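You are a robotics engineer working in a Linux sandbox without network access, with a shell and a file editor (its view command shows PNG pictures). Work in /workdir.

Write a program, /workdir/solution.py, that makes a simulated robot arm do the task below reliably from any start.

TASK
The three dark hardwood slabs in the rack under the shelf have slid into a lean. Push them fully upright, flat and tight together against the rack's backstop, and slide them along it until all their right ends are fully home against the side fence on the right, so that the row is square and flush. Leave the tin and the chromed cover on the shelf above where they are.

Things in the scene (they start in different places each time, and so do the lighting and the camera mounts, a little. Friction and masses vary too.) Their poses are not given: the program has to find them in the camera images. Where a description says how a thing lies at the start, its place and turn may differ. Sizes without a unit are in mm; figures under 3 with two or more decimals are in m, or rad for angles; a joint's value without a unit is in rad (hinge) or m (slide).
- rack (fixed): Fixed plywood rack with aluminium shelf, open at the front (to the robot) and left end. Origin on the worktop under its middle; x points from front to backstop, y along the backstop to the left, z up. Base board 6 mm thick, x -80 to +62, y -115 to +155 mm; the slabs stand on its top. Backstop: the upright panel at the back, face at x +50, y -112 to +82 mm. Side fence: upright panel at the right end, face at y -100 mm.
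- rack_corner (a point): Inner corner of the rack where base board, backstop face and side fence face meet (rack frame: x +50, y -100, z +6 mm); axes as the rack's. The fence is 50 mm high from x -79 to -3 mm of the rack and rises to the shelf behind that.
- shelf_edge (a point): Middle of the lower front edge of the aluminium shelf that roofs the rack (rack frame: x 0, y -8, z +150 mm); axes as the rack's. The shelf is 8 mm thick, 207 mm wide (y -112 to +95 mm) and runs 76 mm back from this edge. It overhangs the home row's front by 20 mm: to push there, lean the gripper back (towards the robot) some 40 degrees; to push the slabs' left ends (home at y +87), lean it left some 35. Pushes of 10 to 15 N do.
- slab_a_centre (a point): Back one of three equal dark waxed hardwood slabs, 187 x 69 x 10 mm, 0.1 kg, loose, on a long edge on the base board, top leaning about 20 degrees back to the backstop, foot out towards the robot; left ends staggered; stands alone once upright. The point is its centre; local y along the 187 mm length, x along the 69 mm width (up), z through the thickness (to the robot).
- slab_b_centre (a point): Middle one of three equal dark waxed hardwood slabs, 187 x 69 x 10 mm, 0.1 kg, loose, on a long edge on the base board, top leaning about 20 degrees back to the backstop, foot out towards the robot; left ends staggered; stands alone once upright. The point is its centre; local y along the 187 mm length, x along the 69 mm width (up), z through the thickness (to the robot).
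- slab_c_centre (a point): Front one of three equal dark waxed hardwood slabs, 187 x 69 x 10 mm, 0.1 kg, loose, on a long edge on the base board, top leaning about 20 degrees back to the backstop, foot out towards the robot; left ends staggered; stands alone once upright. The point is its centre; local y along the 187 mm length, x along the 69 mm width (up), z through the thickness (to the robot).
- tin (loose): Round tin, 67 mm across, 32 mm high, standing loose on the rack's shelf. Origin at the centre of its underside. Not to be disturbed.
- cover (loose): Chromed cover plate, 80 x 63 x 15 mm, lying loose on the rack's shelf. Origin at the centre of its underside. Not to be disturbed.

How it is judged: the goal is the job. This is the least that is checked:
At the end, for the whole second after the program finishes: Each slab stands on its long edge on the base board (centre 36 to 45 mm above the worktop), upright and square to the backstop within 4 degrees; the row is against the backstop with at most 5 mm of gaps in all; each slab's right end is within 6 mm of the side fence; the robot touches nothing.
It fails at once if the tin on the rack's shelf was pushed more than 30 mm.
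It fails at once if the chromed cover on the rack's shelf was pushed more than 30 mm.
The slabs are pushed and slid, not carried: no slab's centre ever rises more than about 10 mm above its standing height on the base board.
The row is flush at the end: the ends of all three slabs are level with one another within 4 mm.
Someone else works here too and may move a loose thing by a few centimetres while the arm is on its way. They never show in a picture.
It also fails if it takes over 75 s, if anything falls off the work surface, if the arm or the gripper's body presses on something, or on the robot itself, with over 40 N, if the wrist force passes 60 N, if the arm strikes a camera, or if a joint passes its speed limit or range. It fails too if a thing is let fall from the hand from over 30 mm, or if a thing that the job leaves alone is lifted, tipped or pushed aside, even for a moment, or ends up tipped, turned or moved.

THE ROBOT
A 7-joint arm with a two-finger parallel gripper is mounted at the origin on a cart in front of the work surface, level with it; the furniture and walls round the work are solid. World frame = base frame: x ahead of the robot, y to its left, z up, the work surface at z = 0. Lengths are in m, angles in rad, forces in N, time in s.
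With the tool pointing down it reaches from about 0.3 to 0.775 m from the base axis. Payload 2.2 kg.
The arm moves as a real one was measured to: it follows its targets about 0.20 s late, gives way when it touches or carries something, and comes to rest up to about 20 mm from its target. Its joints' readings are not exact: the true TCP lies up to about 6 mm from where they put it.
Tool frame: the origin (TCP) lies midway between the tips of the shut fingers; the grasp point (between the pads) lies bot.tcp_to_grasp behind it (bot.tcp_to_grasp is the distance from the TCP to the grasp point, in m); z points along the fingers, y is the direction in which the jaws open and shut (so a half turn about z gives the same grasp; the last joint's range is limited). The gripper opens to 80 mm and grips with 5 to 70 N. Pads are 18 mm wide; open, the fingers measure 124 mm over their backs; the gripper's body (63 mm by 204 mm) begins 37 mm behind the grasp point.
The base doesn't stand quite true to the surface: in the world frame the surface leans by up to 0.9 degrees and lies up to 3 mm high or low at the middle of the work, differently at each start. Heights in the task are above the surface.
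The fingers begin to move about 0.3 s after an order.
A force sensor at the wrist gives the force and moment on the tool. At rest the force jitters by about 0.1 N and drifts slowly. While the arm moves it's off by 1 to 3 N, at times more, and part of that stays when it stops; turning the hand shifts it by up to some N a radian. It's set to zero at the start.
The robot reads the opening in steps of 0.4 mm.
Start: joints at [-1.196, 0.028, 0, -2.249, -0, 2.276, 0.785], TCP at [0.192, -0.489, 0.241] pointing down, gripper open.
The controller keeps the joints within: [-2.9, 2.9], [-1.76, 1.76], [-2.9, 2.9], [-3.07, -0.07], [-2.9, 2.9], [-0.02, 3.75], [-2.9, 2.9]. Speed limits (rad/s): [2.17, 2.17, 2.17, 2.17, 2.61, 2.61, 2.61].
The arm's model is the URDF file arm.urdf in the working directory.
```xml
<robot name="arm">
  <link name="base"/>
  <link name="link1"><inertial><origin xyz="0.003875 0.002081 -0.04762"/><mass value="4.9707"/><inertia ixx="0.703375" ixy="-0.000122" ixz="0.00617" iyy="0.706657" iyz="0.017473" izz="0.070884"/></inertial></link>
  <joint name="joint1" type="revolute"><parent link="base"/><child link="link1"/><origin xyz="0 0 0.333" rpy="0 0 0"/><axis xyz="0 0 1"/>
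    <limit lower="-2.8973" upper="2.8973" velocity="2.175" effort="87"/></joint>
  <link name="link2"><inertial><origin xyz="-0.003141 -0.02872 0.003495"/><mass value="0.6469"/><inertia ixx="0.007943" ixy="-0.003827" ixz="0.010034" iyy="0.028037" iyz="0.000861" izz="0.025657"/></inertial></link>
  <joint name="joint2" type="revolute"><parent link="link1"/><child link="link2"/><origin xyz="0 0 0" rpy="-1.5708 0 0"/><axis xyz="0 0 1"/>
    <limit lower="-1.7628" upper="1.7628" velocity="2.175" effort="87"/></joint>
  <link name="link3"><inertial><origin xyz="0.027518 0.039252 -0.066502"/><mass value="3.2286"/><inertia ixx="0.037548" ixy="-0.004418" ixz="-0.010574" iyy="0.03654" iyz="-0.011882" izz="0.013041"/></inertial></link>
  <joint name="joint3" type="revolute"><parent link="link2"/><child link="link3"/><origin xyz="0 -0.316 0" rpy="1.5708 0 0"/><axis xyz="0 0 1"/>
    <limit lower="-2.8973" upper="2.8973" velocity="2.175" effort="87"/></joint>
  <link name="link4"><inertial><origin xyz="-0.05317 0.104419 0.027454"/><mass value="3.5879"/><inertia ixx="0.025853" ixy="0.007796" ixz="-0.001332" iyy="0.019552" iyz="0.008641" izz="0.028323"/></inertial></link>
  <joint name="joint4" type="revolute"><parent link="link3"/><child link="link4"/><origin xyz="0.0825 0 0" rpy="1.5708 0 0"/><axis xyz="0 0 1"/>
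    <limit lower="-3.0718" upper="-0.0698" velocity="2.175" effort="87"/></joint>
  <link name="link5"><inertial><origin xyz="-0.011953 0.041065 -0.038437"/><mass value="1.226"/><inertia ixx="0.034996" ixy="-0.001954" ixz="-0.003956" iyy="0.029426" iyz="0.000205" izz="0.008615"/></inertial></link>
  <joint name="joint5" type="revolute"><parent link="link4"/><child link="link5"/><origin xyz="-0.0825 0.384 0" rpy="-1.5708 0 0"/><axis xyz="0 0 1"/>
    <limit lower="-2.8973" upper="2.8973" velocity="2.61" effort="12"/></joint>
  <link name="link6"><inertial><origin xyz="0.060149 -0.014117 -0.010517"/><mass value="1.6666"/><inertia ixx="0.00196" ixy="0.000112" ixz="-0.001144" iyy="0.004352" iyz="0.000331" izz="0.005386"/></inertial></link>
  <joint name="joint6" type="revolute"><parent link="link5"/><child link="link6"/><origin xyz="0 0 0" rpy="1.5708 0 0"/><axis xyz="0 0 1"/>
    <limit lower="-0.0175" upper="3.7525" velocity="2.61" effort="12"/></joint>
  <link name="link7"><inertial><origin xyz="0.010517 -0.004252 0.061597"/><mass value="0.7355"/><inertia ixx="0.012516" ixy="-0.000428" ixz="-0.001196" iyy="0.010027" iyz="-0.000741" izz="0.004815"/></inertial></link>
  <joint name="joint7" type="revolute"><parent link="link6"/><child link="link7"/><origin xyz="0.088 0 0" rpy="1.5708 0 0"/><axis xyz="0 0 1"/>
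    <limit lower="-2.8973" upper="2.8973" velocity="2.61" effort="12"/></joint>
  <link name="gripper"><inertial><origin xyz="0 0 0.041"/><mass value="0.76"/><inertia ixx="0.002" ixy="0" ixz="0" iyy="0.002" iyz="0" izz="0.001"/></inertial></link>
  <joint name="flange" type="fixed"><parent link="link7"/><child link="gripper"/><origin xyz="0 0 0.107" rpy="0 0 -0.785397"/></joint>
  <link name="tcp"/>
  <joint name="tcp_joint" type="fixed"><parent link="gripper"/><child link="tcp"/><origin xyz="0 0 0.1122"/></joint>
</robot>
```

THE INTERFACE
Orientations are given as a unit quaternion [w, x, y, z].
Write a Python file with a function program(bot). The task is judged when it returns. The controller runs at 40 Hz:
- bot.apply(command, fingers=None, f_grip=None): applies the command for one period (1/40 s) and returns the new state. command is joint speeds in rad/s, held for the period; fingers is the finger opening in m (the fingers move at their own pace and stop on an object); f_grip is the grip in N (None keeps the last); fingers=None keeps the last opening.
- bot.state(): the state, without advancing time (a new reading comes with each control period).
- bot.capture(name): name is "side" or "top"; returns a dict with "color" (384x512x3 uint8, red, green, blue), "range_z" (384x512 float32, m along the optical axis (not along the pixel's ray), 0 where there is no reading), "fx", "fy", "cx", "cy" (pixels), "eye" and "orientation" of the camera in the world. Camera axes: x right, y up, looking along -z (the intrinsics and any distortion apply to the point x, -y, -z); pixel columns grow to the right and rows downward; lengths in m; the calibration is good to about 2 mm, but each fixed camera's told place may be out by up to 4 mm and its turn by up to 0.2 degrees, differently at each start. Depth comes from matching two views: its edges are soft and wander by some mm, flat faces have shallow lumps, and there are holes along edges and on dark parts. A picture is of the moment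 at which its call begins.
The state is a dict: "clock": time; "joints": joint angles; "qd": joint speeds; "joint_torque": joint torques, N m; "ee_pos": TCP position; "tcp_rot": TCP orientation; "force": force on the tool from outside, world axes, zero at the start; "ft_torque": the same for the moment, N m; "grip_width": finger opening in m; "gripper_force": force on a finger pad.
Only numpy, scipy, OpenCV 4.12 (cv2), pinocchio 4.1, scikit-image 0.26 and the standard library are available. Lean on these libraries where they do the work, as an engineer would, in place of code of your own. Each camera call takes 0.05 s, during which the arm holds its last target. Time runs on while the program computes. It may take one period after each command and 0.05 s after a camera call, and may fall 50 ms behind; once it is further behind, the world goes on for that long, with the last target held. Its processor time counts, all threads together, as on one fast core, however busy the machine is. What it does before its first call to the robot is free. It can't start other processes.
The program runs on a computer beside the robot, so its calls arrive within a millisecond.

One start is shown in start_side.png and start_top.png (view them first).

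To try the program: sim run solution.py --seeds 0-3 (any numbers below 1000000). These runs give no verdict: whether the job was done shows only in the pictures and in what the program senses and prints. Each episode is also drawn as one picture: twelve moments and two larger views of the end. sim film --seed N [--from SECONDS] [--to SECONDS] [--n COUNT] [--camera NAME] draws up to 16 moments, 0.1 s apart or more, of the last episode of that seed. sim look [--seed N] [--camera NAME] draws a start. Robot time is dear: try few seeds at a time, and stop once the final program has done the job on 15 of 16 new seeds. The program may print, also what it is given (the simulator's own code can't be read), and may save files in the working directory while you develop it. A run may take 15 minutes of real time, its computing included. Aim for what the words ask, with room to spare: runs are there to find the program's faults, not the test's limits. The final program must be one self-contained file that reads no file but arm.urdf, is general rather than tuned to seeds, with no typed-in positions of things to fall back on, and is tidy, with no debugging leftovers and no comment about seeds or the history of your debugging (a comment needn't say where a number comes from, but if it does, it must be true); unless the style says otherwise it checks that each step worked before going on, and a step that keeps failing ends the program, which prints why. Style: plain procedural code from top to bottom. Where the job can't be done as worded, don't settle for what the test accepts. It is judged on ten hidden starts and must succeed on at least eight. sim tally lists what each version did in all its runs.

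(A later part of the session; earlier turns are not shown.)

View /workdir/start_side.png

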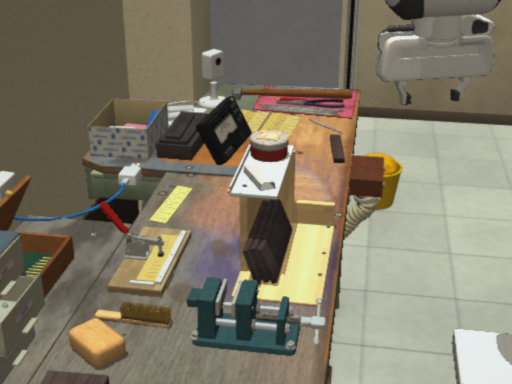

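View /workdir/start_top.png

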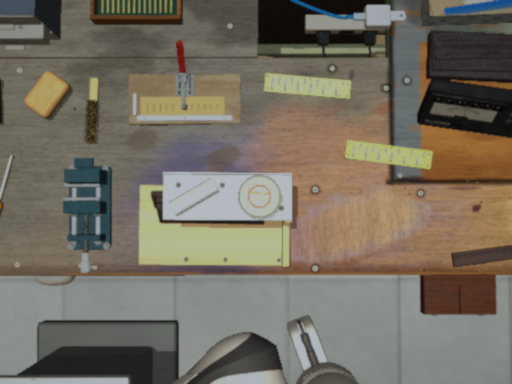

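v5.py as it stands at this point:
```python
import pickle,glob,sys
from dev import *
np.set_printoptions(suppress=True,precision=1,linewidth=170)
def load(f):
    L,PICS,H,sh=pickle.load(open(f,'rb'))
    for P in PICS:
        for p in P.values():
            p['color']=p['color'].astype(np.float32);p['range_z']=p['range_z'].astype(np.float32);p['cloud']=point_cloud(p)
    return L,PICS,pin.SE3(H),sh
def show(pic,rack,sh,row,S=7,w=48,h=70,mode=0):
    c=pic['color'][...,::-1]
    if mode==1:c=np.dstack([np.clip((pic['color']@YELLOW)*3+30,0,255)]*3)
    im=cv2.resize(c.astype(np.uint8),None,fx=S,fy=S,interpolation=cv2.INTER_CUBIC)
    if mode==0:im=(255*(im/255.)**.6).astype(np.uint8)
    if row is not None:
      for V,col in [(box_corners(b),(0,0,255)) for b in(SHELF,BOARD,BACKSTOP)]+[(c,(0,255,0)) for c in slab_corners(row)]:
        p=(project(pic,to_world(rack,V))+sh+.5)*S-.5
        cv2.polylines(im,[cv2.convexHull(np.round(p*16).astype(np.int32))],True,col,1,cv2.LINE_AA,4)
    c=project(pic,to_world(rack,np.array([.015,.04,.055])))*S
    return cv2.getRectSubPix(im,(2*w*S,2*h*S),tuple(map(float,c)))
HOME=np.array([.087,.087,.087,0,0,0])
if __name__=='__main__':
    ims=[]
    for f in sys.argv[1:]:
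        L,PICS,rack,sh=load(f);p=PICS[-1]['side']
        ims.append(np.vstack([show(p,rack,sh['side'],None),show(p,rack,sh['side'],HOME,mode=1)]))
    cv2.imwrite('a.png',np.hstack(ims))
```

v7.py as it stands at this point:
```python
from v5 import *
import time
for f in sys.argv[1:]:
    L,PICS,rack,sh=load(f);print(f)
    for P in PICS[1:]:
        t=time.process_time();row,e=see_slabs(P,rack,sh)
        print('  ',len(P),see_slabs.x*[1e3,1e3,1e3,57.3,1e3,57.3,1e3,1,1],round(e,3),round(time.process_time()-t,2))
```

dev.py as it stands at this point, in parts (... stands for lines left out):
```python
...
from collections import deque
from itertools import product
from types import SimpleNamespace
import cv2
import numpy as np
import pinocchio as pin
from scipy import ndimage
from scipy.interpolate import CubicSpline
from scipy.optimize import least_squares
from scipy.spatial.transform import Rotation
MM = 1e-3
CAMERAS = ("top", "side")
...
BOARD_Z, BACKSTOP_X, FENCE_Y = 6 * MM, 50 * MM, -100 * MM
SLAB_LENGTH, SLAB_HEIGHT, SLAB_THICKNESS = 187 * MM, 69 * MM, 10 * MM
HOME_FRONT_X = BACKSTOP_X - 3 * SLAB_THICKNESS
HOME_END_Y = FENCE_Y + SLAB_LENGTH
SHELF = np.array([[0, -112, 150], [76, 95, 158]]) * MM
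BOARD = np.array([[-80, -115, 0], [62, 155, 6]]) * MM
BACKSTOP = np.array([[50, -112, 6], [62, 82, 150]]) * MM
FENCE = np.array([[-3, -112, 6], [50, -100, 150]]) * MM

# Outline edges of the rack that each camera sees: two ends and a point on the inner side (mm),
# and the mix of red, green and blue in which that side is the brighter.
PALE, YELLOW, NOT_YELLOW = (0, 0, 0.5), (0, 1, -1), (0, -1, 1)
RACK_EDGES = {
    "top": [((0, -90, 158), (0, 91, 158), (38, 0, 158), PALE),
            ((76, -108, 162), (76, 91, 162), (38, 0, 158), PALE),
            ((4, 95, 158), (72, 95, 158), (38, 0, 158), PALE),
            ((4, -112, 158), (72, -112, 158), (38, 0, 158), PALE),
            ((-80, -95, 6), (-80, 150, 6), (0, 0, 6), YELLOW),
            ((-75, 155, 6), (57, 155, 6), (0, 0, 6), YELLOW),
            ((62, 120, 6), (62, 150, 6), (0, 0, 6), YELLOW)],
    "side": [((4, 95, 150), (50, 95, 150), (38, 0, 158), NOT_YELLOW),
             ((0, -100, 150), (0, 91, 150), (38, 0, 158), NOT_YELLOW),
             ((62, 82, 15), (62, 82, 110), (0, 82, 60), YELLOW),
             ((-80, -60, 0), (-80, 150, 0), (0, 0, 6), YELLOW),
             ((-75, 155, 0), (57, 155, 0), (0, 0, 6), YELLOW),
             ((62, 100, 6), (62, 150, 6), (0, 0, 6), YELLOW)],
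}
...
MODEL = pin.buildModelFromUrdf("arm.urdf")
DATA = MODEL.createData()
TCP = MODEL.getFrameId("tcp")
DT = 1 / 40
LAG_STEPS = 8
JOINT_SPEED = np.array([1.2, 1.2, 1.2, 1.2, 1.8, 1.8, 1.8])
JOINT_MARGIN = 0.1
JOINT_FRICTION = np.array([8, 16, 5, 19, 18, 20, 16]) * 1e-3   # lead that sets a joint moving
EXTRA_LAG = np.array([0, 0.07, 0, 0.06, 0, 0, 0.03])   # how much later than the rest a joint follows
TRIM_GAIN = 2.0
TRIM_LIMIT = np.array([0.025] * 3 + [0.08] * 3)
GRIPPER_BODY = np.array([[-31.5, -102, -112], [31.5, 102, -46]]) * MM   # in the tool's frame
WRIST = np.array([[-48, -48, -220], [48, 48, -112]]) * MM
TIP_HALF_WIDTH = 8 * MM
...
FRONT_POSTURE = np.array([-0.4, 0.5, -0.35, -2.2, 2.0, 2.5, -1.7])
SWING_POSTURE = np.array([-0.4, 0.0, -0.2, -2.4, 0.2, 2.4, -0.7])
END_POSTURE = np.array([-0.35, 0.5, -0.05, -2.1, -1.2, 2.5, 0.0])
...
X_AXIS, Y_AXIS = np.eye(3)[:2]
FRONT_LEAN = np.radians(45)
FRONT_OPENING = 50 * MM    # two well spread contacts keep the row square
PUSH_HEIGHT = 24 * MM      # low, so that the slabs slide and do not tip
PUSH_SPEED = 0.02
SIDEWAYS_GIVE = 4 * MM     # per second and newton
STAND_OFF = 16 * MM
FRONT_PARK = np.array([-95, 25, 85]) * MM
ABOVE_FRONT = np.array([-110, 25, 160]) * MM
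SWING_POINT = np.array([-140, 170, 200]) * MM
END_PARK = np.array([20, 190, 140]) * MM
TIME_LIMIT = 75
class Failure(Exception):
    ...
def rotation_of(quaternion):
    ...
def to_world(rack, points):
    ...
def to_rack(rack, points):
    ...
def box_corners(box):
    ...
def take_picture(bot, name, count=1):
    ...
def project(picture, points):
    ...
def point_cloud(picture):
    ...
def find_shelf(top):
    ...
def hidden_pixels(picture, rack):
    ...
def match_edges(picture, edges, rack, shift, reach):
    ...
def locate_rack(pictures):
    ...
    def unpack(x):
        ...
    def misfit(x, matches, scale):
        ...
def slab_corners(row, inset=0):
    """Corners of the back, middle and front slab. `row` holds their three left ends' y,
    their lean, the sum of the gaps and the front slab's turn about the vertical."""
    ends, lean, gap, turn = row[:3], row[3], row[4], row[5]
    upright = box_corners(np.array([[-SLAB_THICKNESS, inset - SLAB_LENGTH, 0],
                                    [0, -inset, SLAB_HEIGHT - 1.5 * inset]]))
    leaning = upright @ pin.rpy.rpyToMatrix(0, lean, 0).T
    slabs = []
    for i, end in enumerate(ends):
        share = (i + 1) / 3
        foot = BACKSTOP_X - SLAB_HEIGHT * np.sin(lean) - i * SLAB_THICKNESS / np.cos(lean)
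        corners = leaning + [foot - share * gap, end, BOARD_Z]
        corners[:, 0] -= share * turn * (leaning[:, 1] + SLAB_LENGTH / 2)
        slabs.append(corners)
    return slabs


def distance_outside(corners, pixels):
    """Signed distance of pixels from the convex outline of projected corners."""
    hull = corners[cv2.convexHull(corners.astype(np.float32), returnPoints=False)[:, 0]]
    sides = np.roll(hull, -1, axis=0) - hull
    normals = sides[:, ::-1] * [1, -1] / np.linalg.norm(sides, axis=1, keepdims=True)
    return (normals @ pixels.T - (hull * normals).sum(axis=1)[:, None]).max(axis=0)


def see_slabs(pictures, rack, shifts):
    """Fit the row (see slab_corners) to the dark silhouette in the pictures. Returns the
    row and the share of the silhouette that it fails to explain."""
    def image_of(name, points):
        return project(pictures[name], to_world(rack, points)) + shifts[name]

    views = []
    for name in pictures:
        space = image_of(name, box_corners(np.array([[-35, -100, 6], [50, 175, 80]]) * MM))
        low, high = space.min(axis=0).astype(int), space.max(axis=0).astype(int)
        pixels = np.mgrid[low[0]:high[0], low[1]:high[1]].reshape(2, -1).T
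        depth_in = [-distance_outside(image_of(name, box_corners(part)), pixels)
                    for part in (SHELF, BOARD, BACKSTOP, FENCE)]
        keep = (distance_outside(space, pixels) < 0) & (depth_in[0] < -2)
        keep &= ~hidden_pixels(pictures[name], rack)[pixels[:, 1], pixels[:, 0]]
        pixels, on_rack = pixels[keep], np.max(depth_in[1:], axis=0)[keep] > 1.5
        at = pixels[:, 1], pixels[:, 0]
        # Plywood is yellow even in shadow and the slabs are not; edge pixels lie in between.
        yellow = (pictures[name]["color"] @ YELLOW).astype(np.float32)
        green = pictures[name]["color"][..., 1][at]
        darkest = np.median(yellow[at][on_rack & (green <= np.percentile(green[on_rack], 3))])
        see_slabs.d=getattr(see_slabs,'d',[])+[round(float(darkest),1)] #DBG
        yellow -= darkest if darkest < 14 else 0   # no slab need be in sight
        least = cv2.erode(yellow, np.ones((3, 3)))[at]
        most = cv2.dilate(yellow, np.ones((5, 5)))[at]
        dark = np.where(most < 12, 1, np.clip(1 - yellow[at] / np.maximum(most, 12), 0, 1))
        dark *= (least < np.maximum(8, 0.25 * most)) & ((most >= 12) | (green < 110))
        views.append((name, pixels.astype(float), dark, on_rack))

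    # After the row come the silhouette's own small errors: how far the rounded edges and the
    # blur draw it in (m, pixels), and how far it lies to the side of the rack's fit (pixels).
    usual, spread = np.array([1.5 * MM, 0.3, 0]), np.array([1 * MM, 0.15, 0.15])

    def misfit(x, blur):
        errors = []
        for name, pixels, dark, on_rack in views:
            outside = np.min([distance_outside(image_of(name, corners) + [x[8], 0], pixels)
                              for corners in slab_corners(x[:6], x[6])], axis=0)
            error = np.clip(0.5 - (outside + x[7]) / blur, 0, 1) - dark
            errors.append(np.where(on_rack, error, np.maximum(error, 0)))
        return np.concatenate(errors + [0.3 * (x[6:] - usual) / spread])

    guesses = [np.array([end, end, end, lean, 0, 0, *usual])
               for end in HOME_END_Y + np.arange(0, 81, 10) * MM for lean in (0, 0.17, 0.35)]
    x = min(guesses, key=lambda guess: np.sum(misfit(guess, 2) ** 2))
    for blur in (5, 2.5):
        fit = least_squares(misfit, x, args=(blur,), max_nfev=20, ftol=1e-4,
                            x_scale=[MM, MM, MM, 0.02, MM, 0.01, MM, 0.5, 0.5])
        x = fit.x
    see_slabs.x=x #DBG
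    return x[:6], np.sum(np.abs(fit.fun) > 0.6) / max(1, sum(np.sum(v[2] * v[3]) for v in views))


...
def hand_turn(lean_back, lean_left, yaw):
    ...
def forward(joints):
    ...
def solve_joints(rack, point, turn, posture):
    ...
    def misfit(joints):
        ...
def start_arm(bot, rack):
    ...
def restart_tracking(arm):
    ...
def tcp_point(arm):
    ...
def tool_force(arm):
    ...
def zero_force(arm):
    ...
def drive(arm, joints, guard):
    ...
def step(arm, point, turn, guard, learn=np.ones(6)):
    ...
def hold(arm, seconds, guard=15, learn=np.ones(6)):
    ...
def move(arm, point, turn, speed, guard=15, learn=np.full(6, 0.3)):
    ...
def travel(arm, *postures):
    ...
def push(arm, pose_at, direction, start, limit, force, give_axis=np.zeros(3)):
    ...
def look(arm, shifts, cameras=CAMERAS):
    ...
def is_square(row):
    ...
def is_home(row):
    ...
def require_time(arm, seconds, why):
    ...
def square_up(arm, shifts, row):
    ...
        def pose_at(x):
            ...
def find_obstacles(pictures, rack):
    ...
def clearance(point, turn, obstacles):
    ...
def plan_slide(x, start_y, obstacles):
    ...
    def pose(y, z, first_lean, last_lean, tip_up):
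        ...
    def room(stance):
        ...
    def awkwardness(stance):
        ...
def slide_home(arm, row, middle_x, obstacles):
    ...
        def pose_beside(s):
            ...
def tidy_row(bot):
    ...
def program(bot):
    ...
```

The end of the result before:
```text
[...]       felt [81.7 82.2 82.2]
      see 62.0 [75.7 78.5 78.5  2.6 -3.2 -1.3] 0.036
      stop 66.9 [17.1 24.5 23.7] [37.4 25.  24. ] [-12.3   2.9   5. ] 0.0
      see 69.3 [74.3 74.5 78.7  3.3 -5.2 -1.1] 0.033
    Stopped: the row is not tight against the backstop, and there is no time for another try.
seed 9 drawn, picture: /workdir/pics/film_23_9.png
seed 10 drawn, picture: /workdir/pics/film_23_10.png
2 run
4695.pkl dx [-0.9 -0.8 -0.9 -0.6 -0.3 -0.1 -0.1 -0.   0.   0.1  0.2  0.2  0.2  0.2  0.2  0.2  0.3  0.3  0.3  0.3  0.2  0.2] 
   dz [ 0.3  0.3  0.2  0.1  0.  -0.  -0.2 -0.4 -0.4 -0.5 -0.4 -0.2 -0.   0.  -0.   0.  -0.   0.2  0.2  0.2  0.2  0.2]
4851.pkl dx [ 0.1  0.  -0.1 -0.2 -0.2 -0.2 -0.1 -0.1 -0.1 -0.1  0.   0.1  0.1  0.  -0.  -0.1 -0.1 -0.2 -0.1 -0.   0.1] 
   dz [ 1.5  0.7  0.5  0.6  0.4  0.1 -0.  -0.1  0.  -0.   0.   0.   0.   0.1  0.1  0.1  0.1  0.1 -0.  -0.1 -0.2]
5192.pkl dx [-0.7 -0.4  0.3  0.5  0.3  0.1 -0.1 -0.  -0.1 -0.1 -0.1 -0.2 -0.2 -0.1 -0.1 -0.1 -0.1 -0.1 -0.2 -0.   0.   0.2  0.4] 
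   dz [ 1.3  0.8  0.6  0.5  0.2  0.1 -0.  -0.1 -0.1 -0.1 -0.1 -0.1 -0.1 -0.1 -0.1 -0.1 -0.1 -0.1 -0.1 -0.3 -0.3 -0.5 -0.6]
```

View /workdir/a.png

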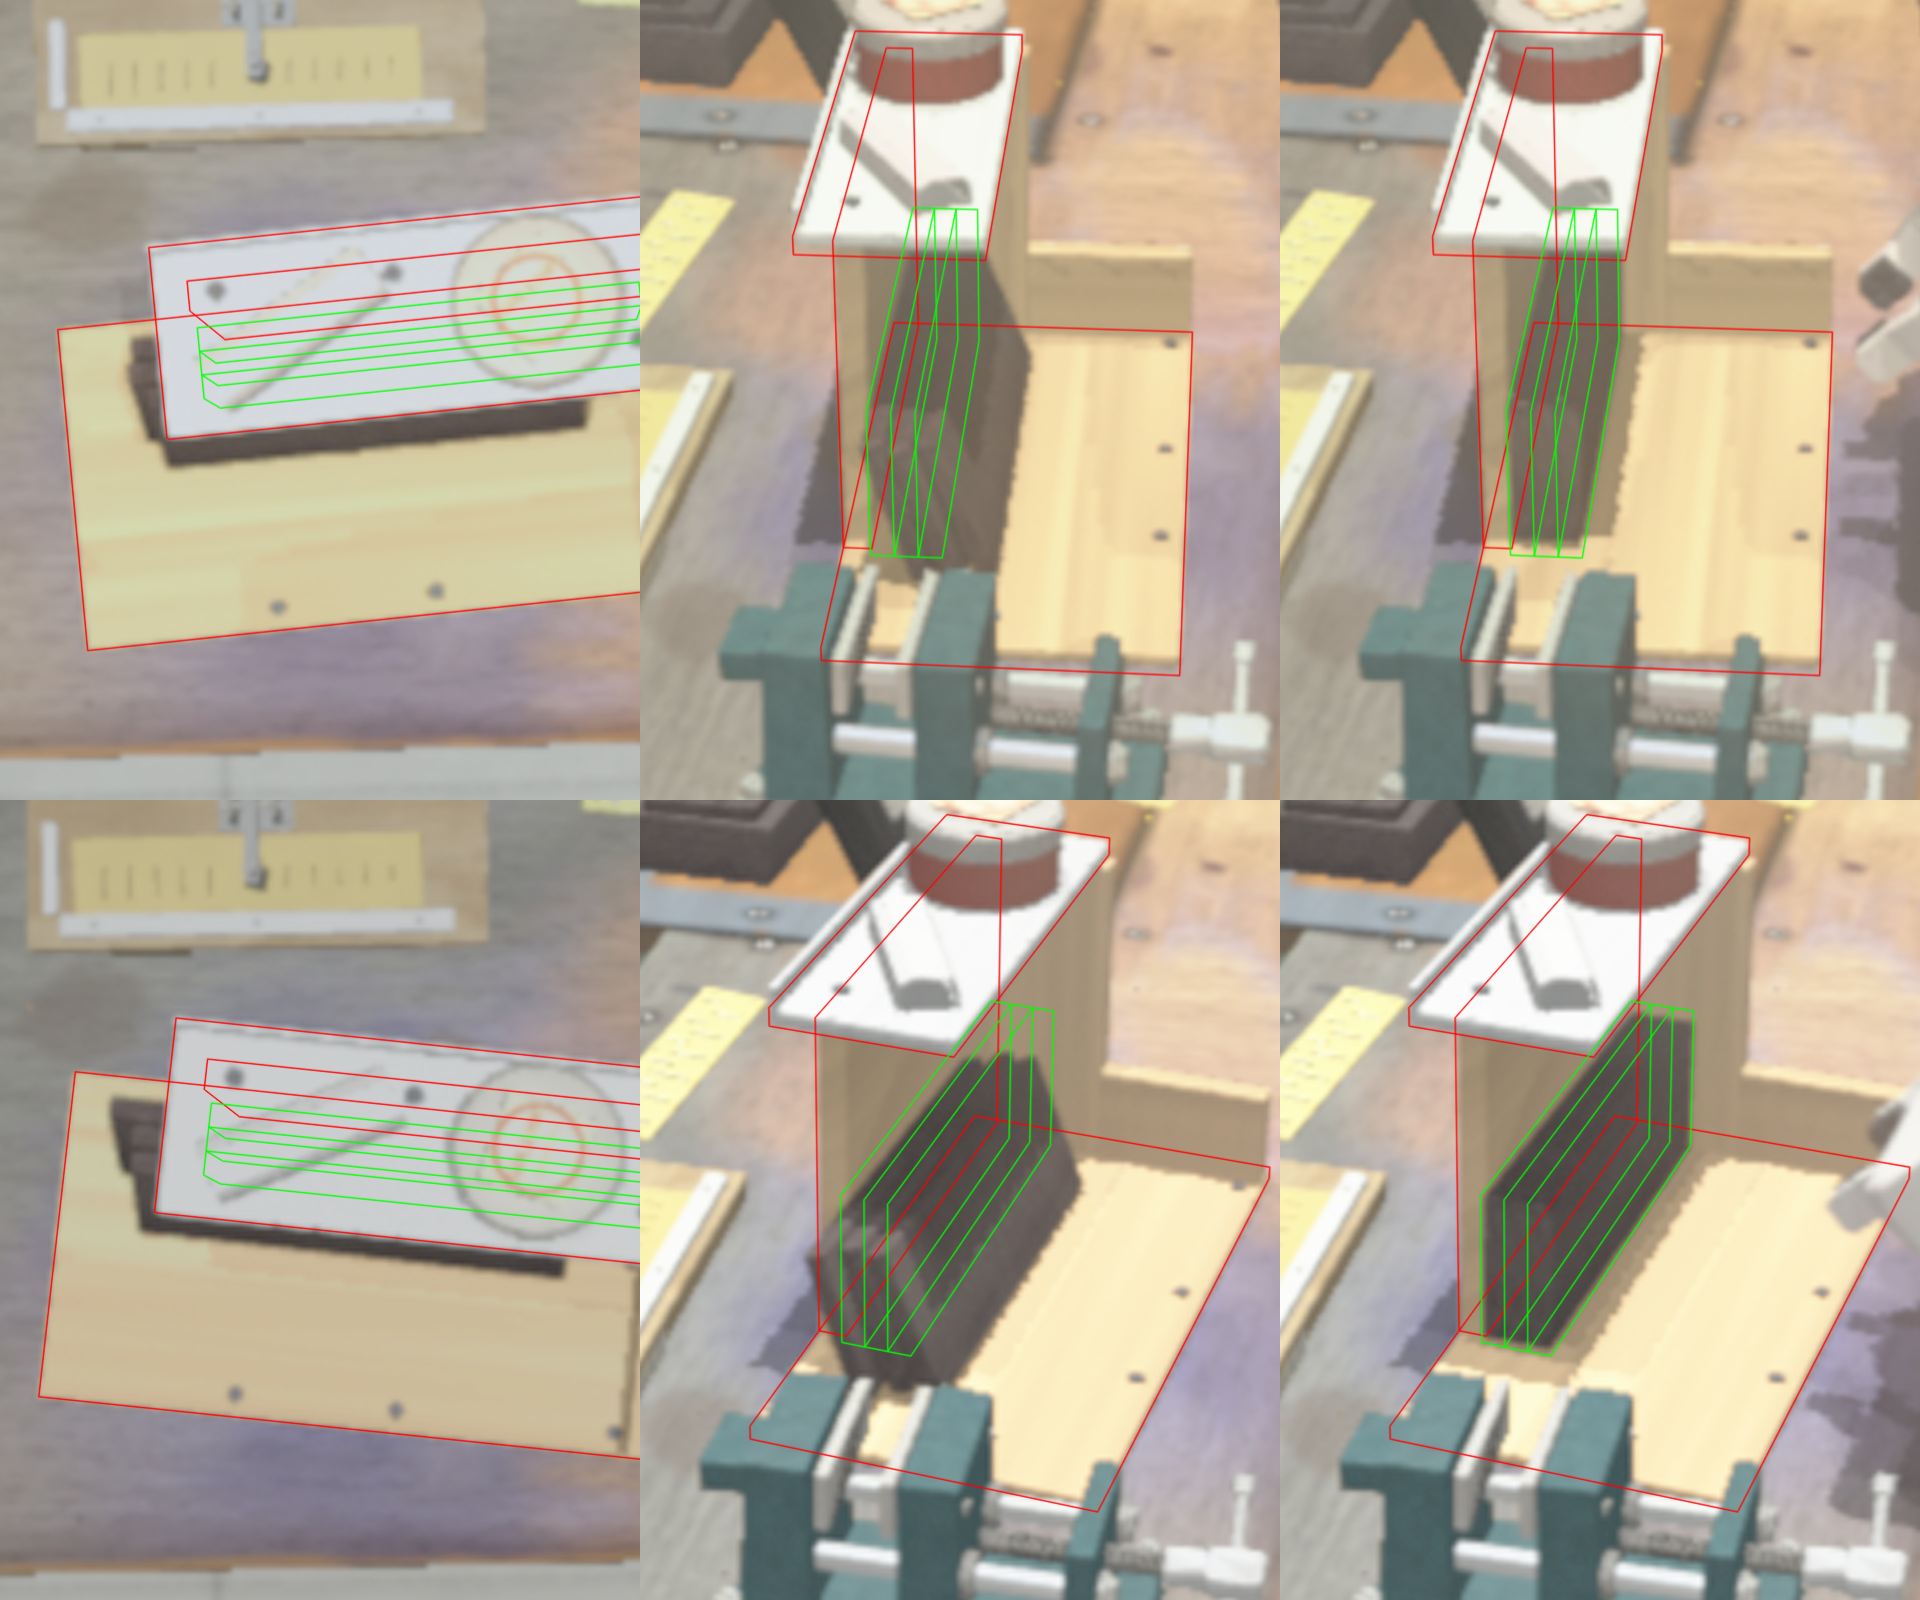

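```bash
cd /workdir; python - <<'E'
from v5 import *
L,P,rack,sh=load('data/run_5192.pkl');print(sh)
row,e=see_slabs(P[-1],rack,sh);print(see_slabs.x*[1e3,1e3,1e3,57.3,1e3,57.3,1e3,1,1],see_slabs.d)
for n in CAMERAS: see_slabs({n:P[-1][n]},rack,sh);print(n,see_slabs.x*[1e3,1e3,1e3,57.3,1e3,57.3,1e3,1,1])
cv2.imwrite('a.png',np.vstack([np.hstack([show(P[-1][n],rack,sh[n],r,S=4,w=80,h=90,mode=m) for r,m in((None,0),(row,0),(HOME,1))]) for n in CAMERAS]))
E
```

View /workdir/a.png

```text
{'top': array([-0. ,  0.4]), 'side': array([-0.1,  0.8])}
[74.3 76.2 75.5  5.3 -6.8 -0.9  4.8  0.3 -0.3] [31.0, 10.0]
top [87.  87.  87.   0.   0.   0.   1.5  0.3  0. ]
side [74.3 76.2 75.5  5.3 -6.8 -0.9  4.8  0.3 -0.3]
```

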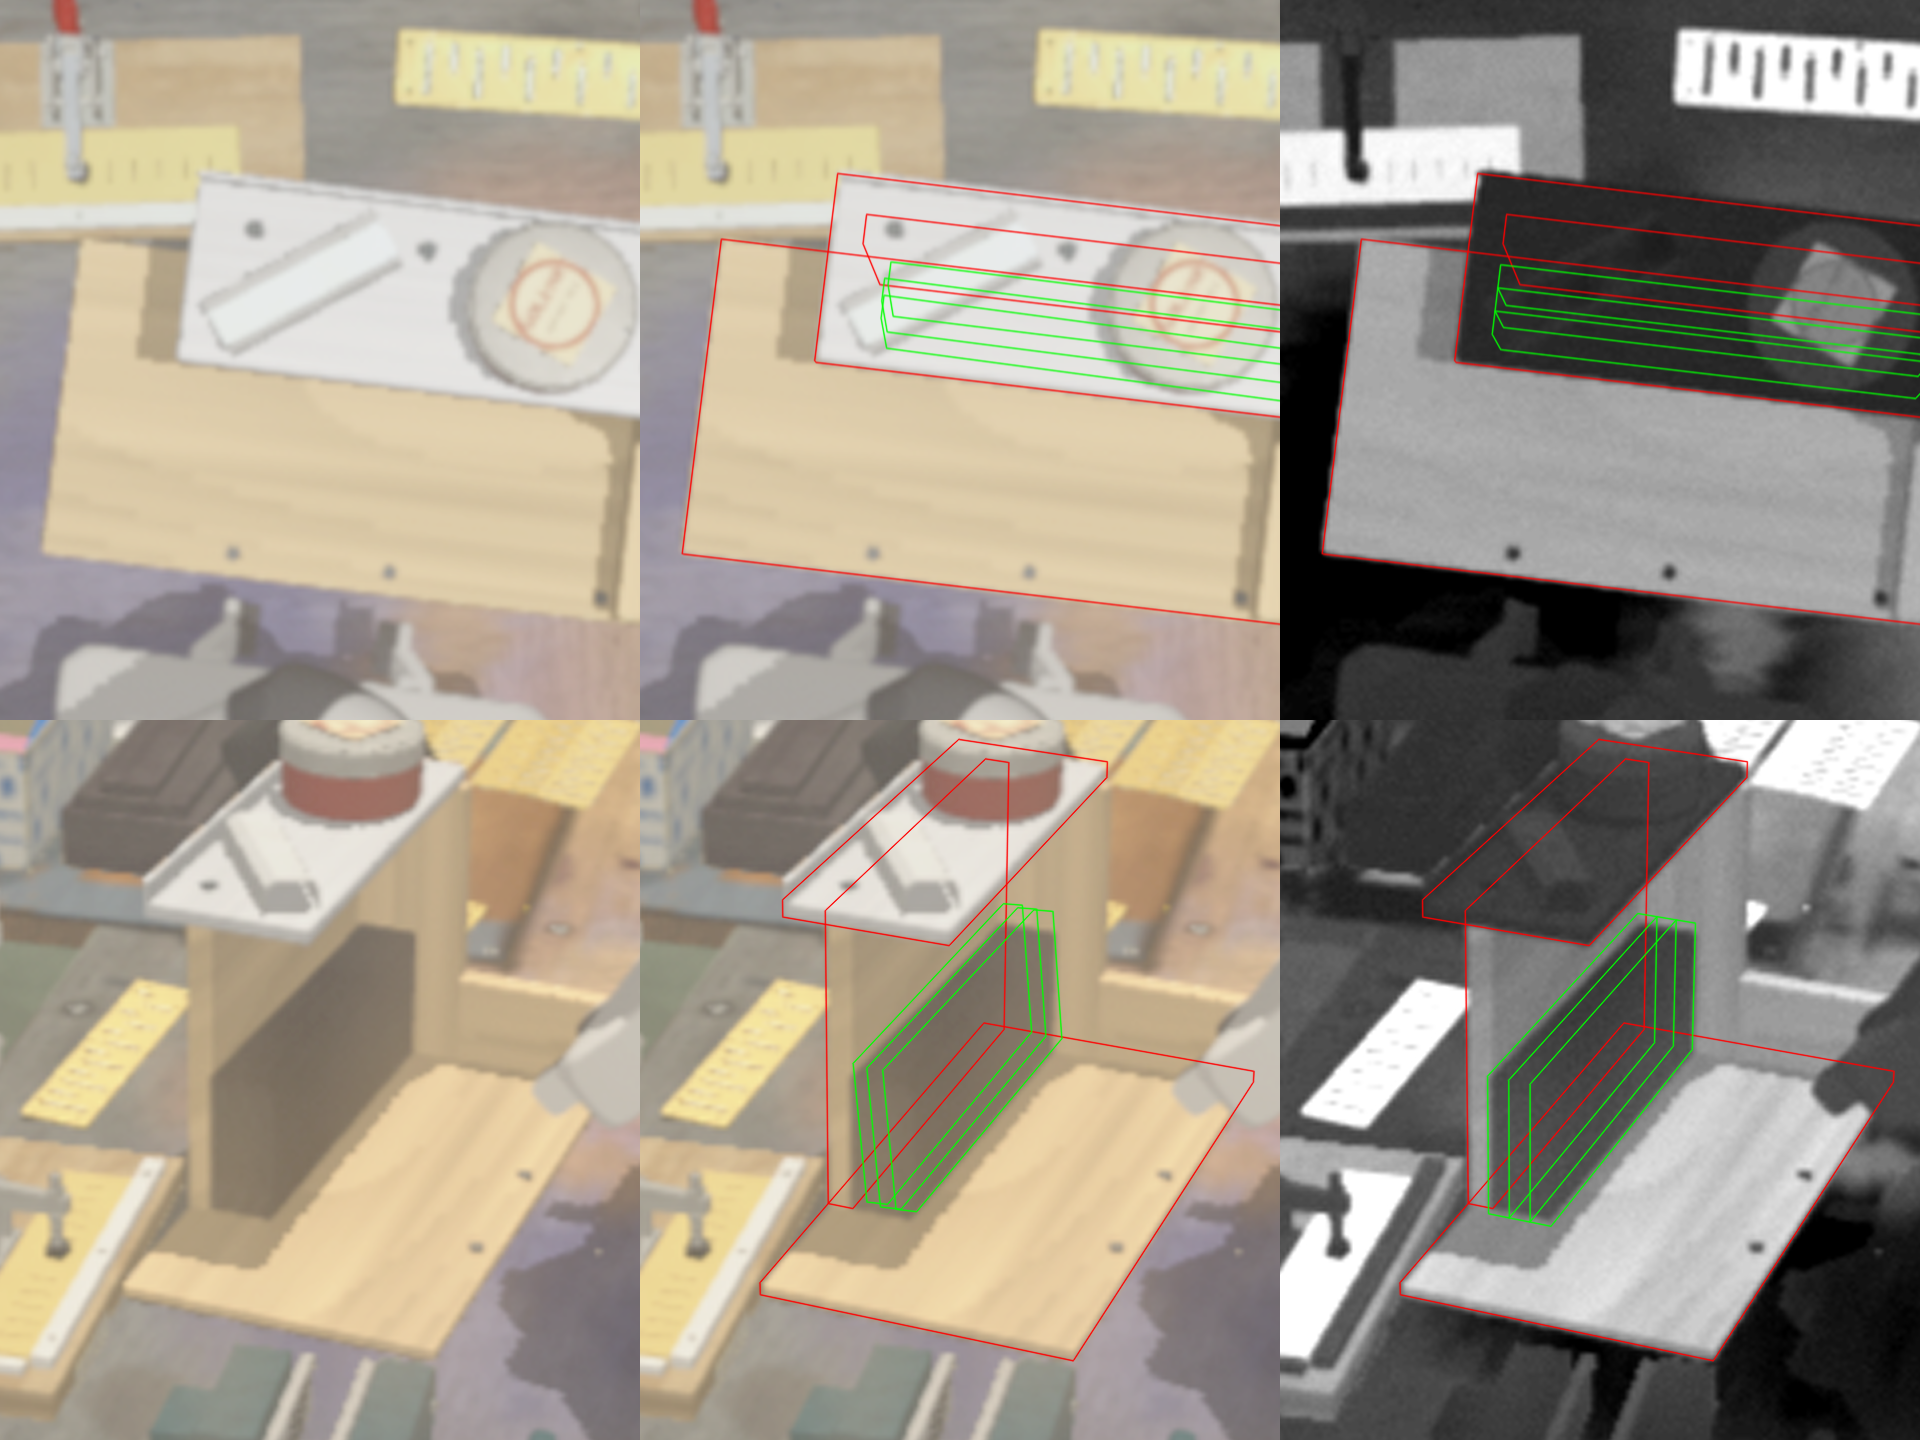

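```bash
cd /workdir; cp data/run_* old/; cat > st.py <<'E'
from v5 import *
for f in sorted(glob.glob('old/run_*')):
  try:L,PP,rack,sh=load(f)
  except: continue
  for n,i in(('side',-1),('top',1)):
    p=PP[i][n];row=HOME if i<0 else see_slabs(PP[i],rack,sh)[0]
    io=lambda P:project(p,to_world(rack,P))+sh[n]
    px=np.mgrid[0:512,0:384].reshape(2,-1).T
    d=lambda B:distance_outside(io(box_corners(B)),px)
    out=np.min([distance_outside(io(c),px) for c in slab_corners(row,.002)],0)
    on=(np.min([d(B) for B in(BOARD,BACKSTOP,FENCE)],0)<-2)&(d(SHELF)>2)&~hidden_pixels(p,rack)[px[:,1],px[:,0]]
    roi=d(np.array([[-35,-100,6],[50,175,80]])*MM)<0
    t=''
    for mix in((0,1.3,-1),(0,2,-1)):
        F=(p['color']@mix)[px[:,1],px[:,0]]
        t+=' | slab %s wood %s'%(np.percentile(F[on&(out<-1.5)],[5,50,97]).round(),np.percentile(F[on&roi&(out>2)],[3,20,90]).round())
    print(f[-8:-4],n,t)
E
python st.py | sort -k2,2 -s
```

```text
4414 side  | slab [11. 14. 24.] wood [ 62.  67. 145.] | slab [34. 40. 58.] wood [128. 138. 298.]
4534 side  | slab [ 8. 11. 14.] wood [ 50.  57. 126.] | slab [28. 32. 38.] wood [107. 122. 267.]
4602 side  | slab [ 9. 12. 17.] wood [ 56.  72. 124.] | slab [30. 36. 50.] wood [122. 155. 265.]
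4682 side  | slab [26. 28. 32.] wood [ 63.  80. 143.] | slab [63. 68. 78.] wood [133. 168. 296.]
4695 side  | slab [10. 12. 18.] wood [ 57.  60. 134.] | slab [31. 37. 49.] wood [124. 133. 297.]
4715 side  | slab [ 7. 10. 13.] wood [ 54.  58. 105.] | slab [25. 32. 41.] wood [120. 129. 231.]
4851 side  | slab [21. 24. 29.] wood [ 69.  85. 140.] | slab [58. 62. 70.] wood [150. 180. 308.]
4865 side  | slab [ 8. 11. 15.] wood [ 53.  70. 145.] | slab [24. 32. 40.] wood [110. 146. 310.]
5161 side  | slab [18. 22. 26.] wood [ 66.  80. 138.] | slab [48. 52. 61.] wood [138. 165. 286.]
5192 side  | slab [28. 34. 42.] wood [ 69.  77. 119.] | slab [70. 82. 96.] wood [149. 166. 252.]
4414 top  | slab [10. 14. 22.] wood [ 66.  69. 113.] | slab [28. 39. 62.] wood [135. 142. 241.]
4534 top  | slab [11. 14. 17.] wood [90. 93. 99.] | slab [38. 42. 56.] wood [201. 206. 222.]
4602 top  | slab [13. 16. 21.] wood [ 95.  99. 102.] | slab [42. 50. 63.] wood [212. 224. 229.]
4682 top  | slab [13. 16. 20.] wood [ 99. 109. 115.] | slab [38. 44. 56.] wood [210. 234. 250.]
4695 top  | slab [ 8. 10. 17.] wood [83. 88. 95.] | slab [26. 31. 52.] wood [182. 194. 213.]
4715 top  | slab [18. 20. 22.] wood [60. 64. 87.] | slab [54. 60. 66.] wood [140. 147. 198.]
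4851 top  | slab [ 8. 10. 20.] wood [ 73.  78. 109.] | slab [26. 30. 62.] wood [156. 166. 244.]
4865 top  | slab [12. 15. 23.] wood [ 76. 106. 110.] | slab [34. 41. 64.] wood [161. 229. 242.]
5161 top  | slab [ 9. 12. 22.] wood [ 86. 111. 114.] | slab [30. 36. 66.] wood [181. 242. 252.]
5192 top  | slab [26. 30. 34.] wood [ 67.  96. 103.] | slab [72. 80. 88.] wood [148. 215. 232.]
```

```bash
cd /workdir; python - <<'E'
s=open('dev.py').read()
a=s.index('        at = pixels[:, 1], pixels[:, 0]');b=s.index('        views.append')
s=s[:a]+'''        dark = slab_share(pictures[name]["color"], (pixels[:, 1], pixels[:, 0]), on_rack)
'''+s[b:]
s=s.replace('''def see_slabs(''','''def slab_share(color, at, on_rack):
    """How much of each pixel in `at` is slab. Plywood is brighter and yellower than the slabs
    even in shadow; the levels are taken from the pixels that have the rack behind them."""
    tone = (color @ BRIGHT_YELLOW).astype(np.float32)
    slab, lit = np.percentile(tone[at][on_rack], [2, 90])
    slab = min(slab, 0.3 * lit)   # there may be no slab in sight
    limit = slab + 0.22 * (lit - slab)
    least, most = cv2.erode(tone, np.ones((5, 5)))[at], cv2.dilate(tone, np.ones((5, 5)))[at]
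    share = np.where(most < limit, 1, (most - tone[at]) / np.maximum(most - least, 1))
    return share * (cv2.erode(tone, np.ones((3, 3)))[at] < limit)


def see_slabs(''')
s=s.replace("PALE, YELLOW, NOT_YELLOW = (0, 0, 0.5), (0, 1, -1), (0, -1, 1)","PALE, YELLOW, NOT_YELLOW, BRIGHT_YELLOW = (0, 0, 0.5), (0, 1, -1), (0, -1, 1), (0, 1.3, -1)")
s=s.replace("inset - SLAB_LENGTH, 0],","inset - SLAB_LENGTH, inset / 2],").replace("SLAB_HEIGHT - 1.5 * inset]","SLAB_HEIGHT - inset]")
s=s.replace("np.array([1.5 * MM, 0.3, 0]), np.array([1 * MM, 0.15, 0.15])","np.array([2.5 * MM, 0.3, 0]), np.array([0.3 * MM, 0.1, 0.15])")
open('dev.py','w').write(s)
E
cat > v7.py <<'E'
from v5 import *
for f in sorted(sys.argv[1:]):
    L,PICS,rack,sh=load(f);print(f)
    for i in (1,2,3,-1):
        P=PICS[i];row,e=see_slabs(P,rack,sh)
        print('  ',len(P),see_slabs.x*[1e3,1e3,1e3,57.3,1e3,57.3,1e3,1,1],round(e,3),is_square(row),is_home(row))
E
OPENBLAS_NUM_THREADS=1 python v7.py old/run_*
```

```text
old/run_4414.pkl
   2 [130.7 121.3 129.6  19.5   2.9  -0.7   2.8   0.1  -0.2] 0.001 False False
   2 [130.5 122.  129.2   0.6   0.4  -0.7   2.6   0.5  -0. ] 0.0 True False
   1 [130.3 122.2 128.9   0.7  -3.2   1.9   2.5   0.3  -0. ] 0.0 True False
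   2 [89.3 87.6 88.7 -0.6  3.4 -2.8  3.   0.5  0.8] 0.01 False True
old/run_4534.pkl
   2 [119.5 110.  123.3  19.3   1.9  -0.3   2.5  -0.   -0.1] 0.002 False False
   2 [119.4 112.1 122.5  -0.7   0.4  -0.3   2.3   0.3  -0. ] 0.0 True False
   1 [119.7 111.9 122.5  -0.1  -2.    1.3   2.5   0.4   0. ] 0.013 True False
   2 [88.4 87.8 87.8 -0.3  0.8 -1.1  2.8  0.3  0.1] 0.003 True True
old/run_4602.pkl
   2 [134.  133.5 111.4  19.1   2.   -0.5   2.4   0.    0.6] 0.002 False False
   2 [133.4 133.6 109.9   0.1  -0.   -0.4   2.6   0.4   0.4] 0.001 True False
   1 [132.3 132.8 108.4   0.6   1.3  -2.    2.5   0.3  -0. ] 0.0 True False
   2 [89.3 89.8 90.2 -0.4  1.1 -0.9  2.6  0.4  0.3] 0.004 True True
old/run_4682.pkl
   2 [114.6 118.1 112.1  19.9   1.   -0.6   0.9  -0.3  -0.2] 0.007 False False
   2 [116.6 118.9 112.    1.2  -0.6  -0.4   2.    0.2  -0.4] 0.005 True False
   1 [118.7 121.  113.8   1.    3.5  -2.9   2.5   0.3   0. ] 0.049 False False
   2 [79.9 79.9 80.2  1.2 -0.7 -0.8  1.9 -0.1 -0.4] 0.008 True True
old/run_4695.pkl
   2 [132.1 122.4 121.5  20.6   0.9  -0.4   2.2   0.1   0.6] 0.015 False False
   2 [132.  122.  121.   -0.6   0.8  -0.4   2.6   0.3   0.1] 0.017 True False
   1 [131.6 122.  120.9   0.2   6.9  -4.8   2.5   0.3  -0. ] 0.015 False False
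   2 [88.2 88.9 89.4 -0.3  0.6 -0.6  2.5  0.3  0.2] 0.002 True True
old/run_4715.pkl
   2 [124.8 113.2 133.1  19.8   2.3  -0.6   2.4  -0.1  -0.3] 0.005 False False
   2 [124.8 111.7 133.7  -0.1   0.5  -0.6   2.4   0.4  -0.2] 0.009 True False
   1 [125.1 112.8 134.    0.2  -0.9   0.4   2.5   0.3   0. ] 0.013 True False
   2 [87.7 86.9 87.8 -0.4  1.  -1.3  2.6  0.2  0.1] 0.02 True True
old/run_4851.pkl
   2 [126.8 128.1 124.4  21.    0.2  -0.6   2.6   0.    0.3] 0.001 False False
   2 [126.  129.8 124.9   0.1  -0.2  -0.3   2.7   0.4   0.4] 0.001 True False
   1 [124.8 128.4 123.    0.1  -4.2   2.3   2.5   0.3  -0. ] 0.0 True False
   2 [89.8 90.3 90.7 -0.6  1.8 -1.1  2.5  0.4  0.4] 0.003 True True
old/run_4865.pkl
   2 [120.6 135.7 134.9  21.    0.4  -0.3   2.3   0.1   0.3] 0.002 False False
   2 [119.4 135.6 134.6   0.2   0.1  -0.5   2.6   0.4  -0. ] 0.002 True False
   1 [119.3 135.4 134.   -0.1   2.2  -1.6   2.5   0.3  -0. ] 0.02 True False
   2 [89.1 90.1 90.4  0.2  0.5 -0.9  3.   0.3  0.1] 0.002 True True
old/run_5161.pkl
   2 [121.2 123.9 130.1  21.    0.7  -0.4   2.8  -0.1   0.7] 0.003 False False
   2 [119.3 122.9 127.5  -0.4   0.6  -0.2   2.8   0.3   0.6] 0.004 True False
   1 [117.4 121.1 125.4  -0.1   1.3  -0.9   2.5   0.3  -0. ] 0.042 True False
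   2 [90.5 91.4 91.9 -0.2  1.  -0.6  2.5  0.4  0.3] 0.005 True True
old/run_5192.pkl
   2 [112.5 133.9 128.9  20.9   0.7  -0.6   1.7   0.2   0.4] 0.001 False False
   2 [112.4 134.4 125.8   0.3   0.4  -0.8   2.6   0.3   0.1] 0.0 True False
   1 [112.4 134.2 125.3   0.3  -8.2   5.1   2.5   0.3   0. ] 0.0 False False
   2 [87.9 88.  88.7  0.4  0.4 -1.1  2.6  0.4  0.2] 0.0 True True
```

```bash
cd /workdir; cat > df.py <<'E'
from v5 import *
ims=[]
for f in sorted(sys.argv[1:]):
    L,P,rack,sh=load(f)
    r0,r1=see_slabs(P[0],rack,sh)[0],see_slabs(P[1],rack,sh)[0]
    a,b=P[0]['top'],P[-1]['top'];px=np.mgrid[0:512,0:384].reshape(2,-1).T
    k=px[distance_outside(project(a,to_world(rack,box_corners(SHELF))),px)<0]
    d=np.abs(a['color']-b['color']).max(2)
    print(f,(r1-r0)[:3]*1e3,'shelf px changed',(d[k[:,1],k[:,0]]>25).sum())
    ims.append(np.clip(a['color'][...,::-1]*.4+(d[...,None]>20)*np.array([0,0,200]),0,255).astype(np.uint8)[:300])
while len(ims)%4:ims.append(ims[0]*0)
cv2.imwrite('a.png',np.vstack([np.hstack(ims[i:i+4]) for i in range(0,len(ims),4)]))
E
python df.py old/run_*
```

View /workdir/a.png

```text
old/run_4414.pkl [-0.  -0.1  0. ] shelf px changed 0
old/run_4534.pkl [-0.   0.2 -0. ] shelf px changed 49
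old/run_4602.pkl [-0. -0. -0.] shelf px changed 133
old/run_4682.pkl [0.1 0.1 0. ] shelf px changed 40
old/run_4695.pkl [0.1 0.6 0.1] shelf px changed 15
old/run_4715.pkl [ 0.   0.  -0.1] shelf px changed 7
old/run_4851.pkl [-0. -0. -0.] shelf px changed 108
old/run_4865.pkl [-0.   0.1 -0. ] shelf px changed 1
old/run_5161.pkl [ 0.1  0.1 -0. ] shelf px changed 9
old/run_5192.pkl [ 0.1 -0.   0. ] shelf px changed 7
```

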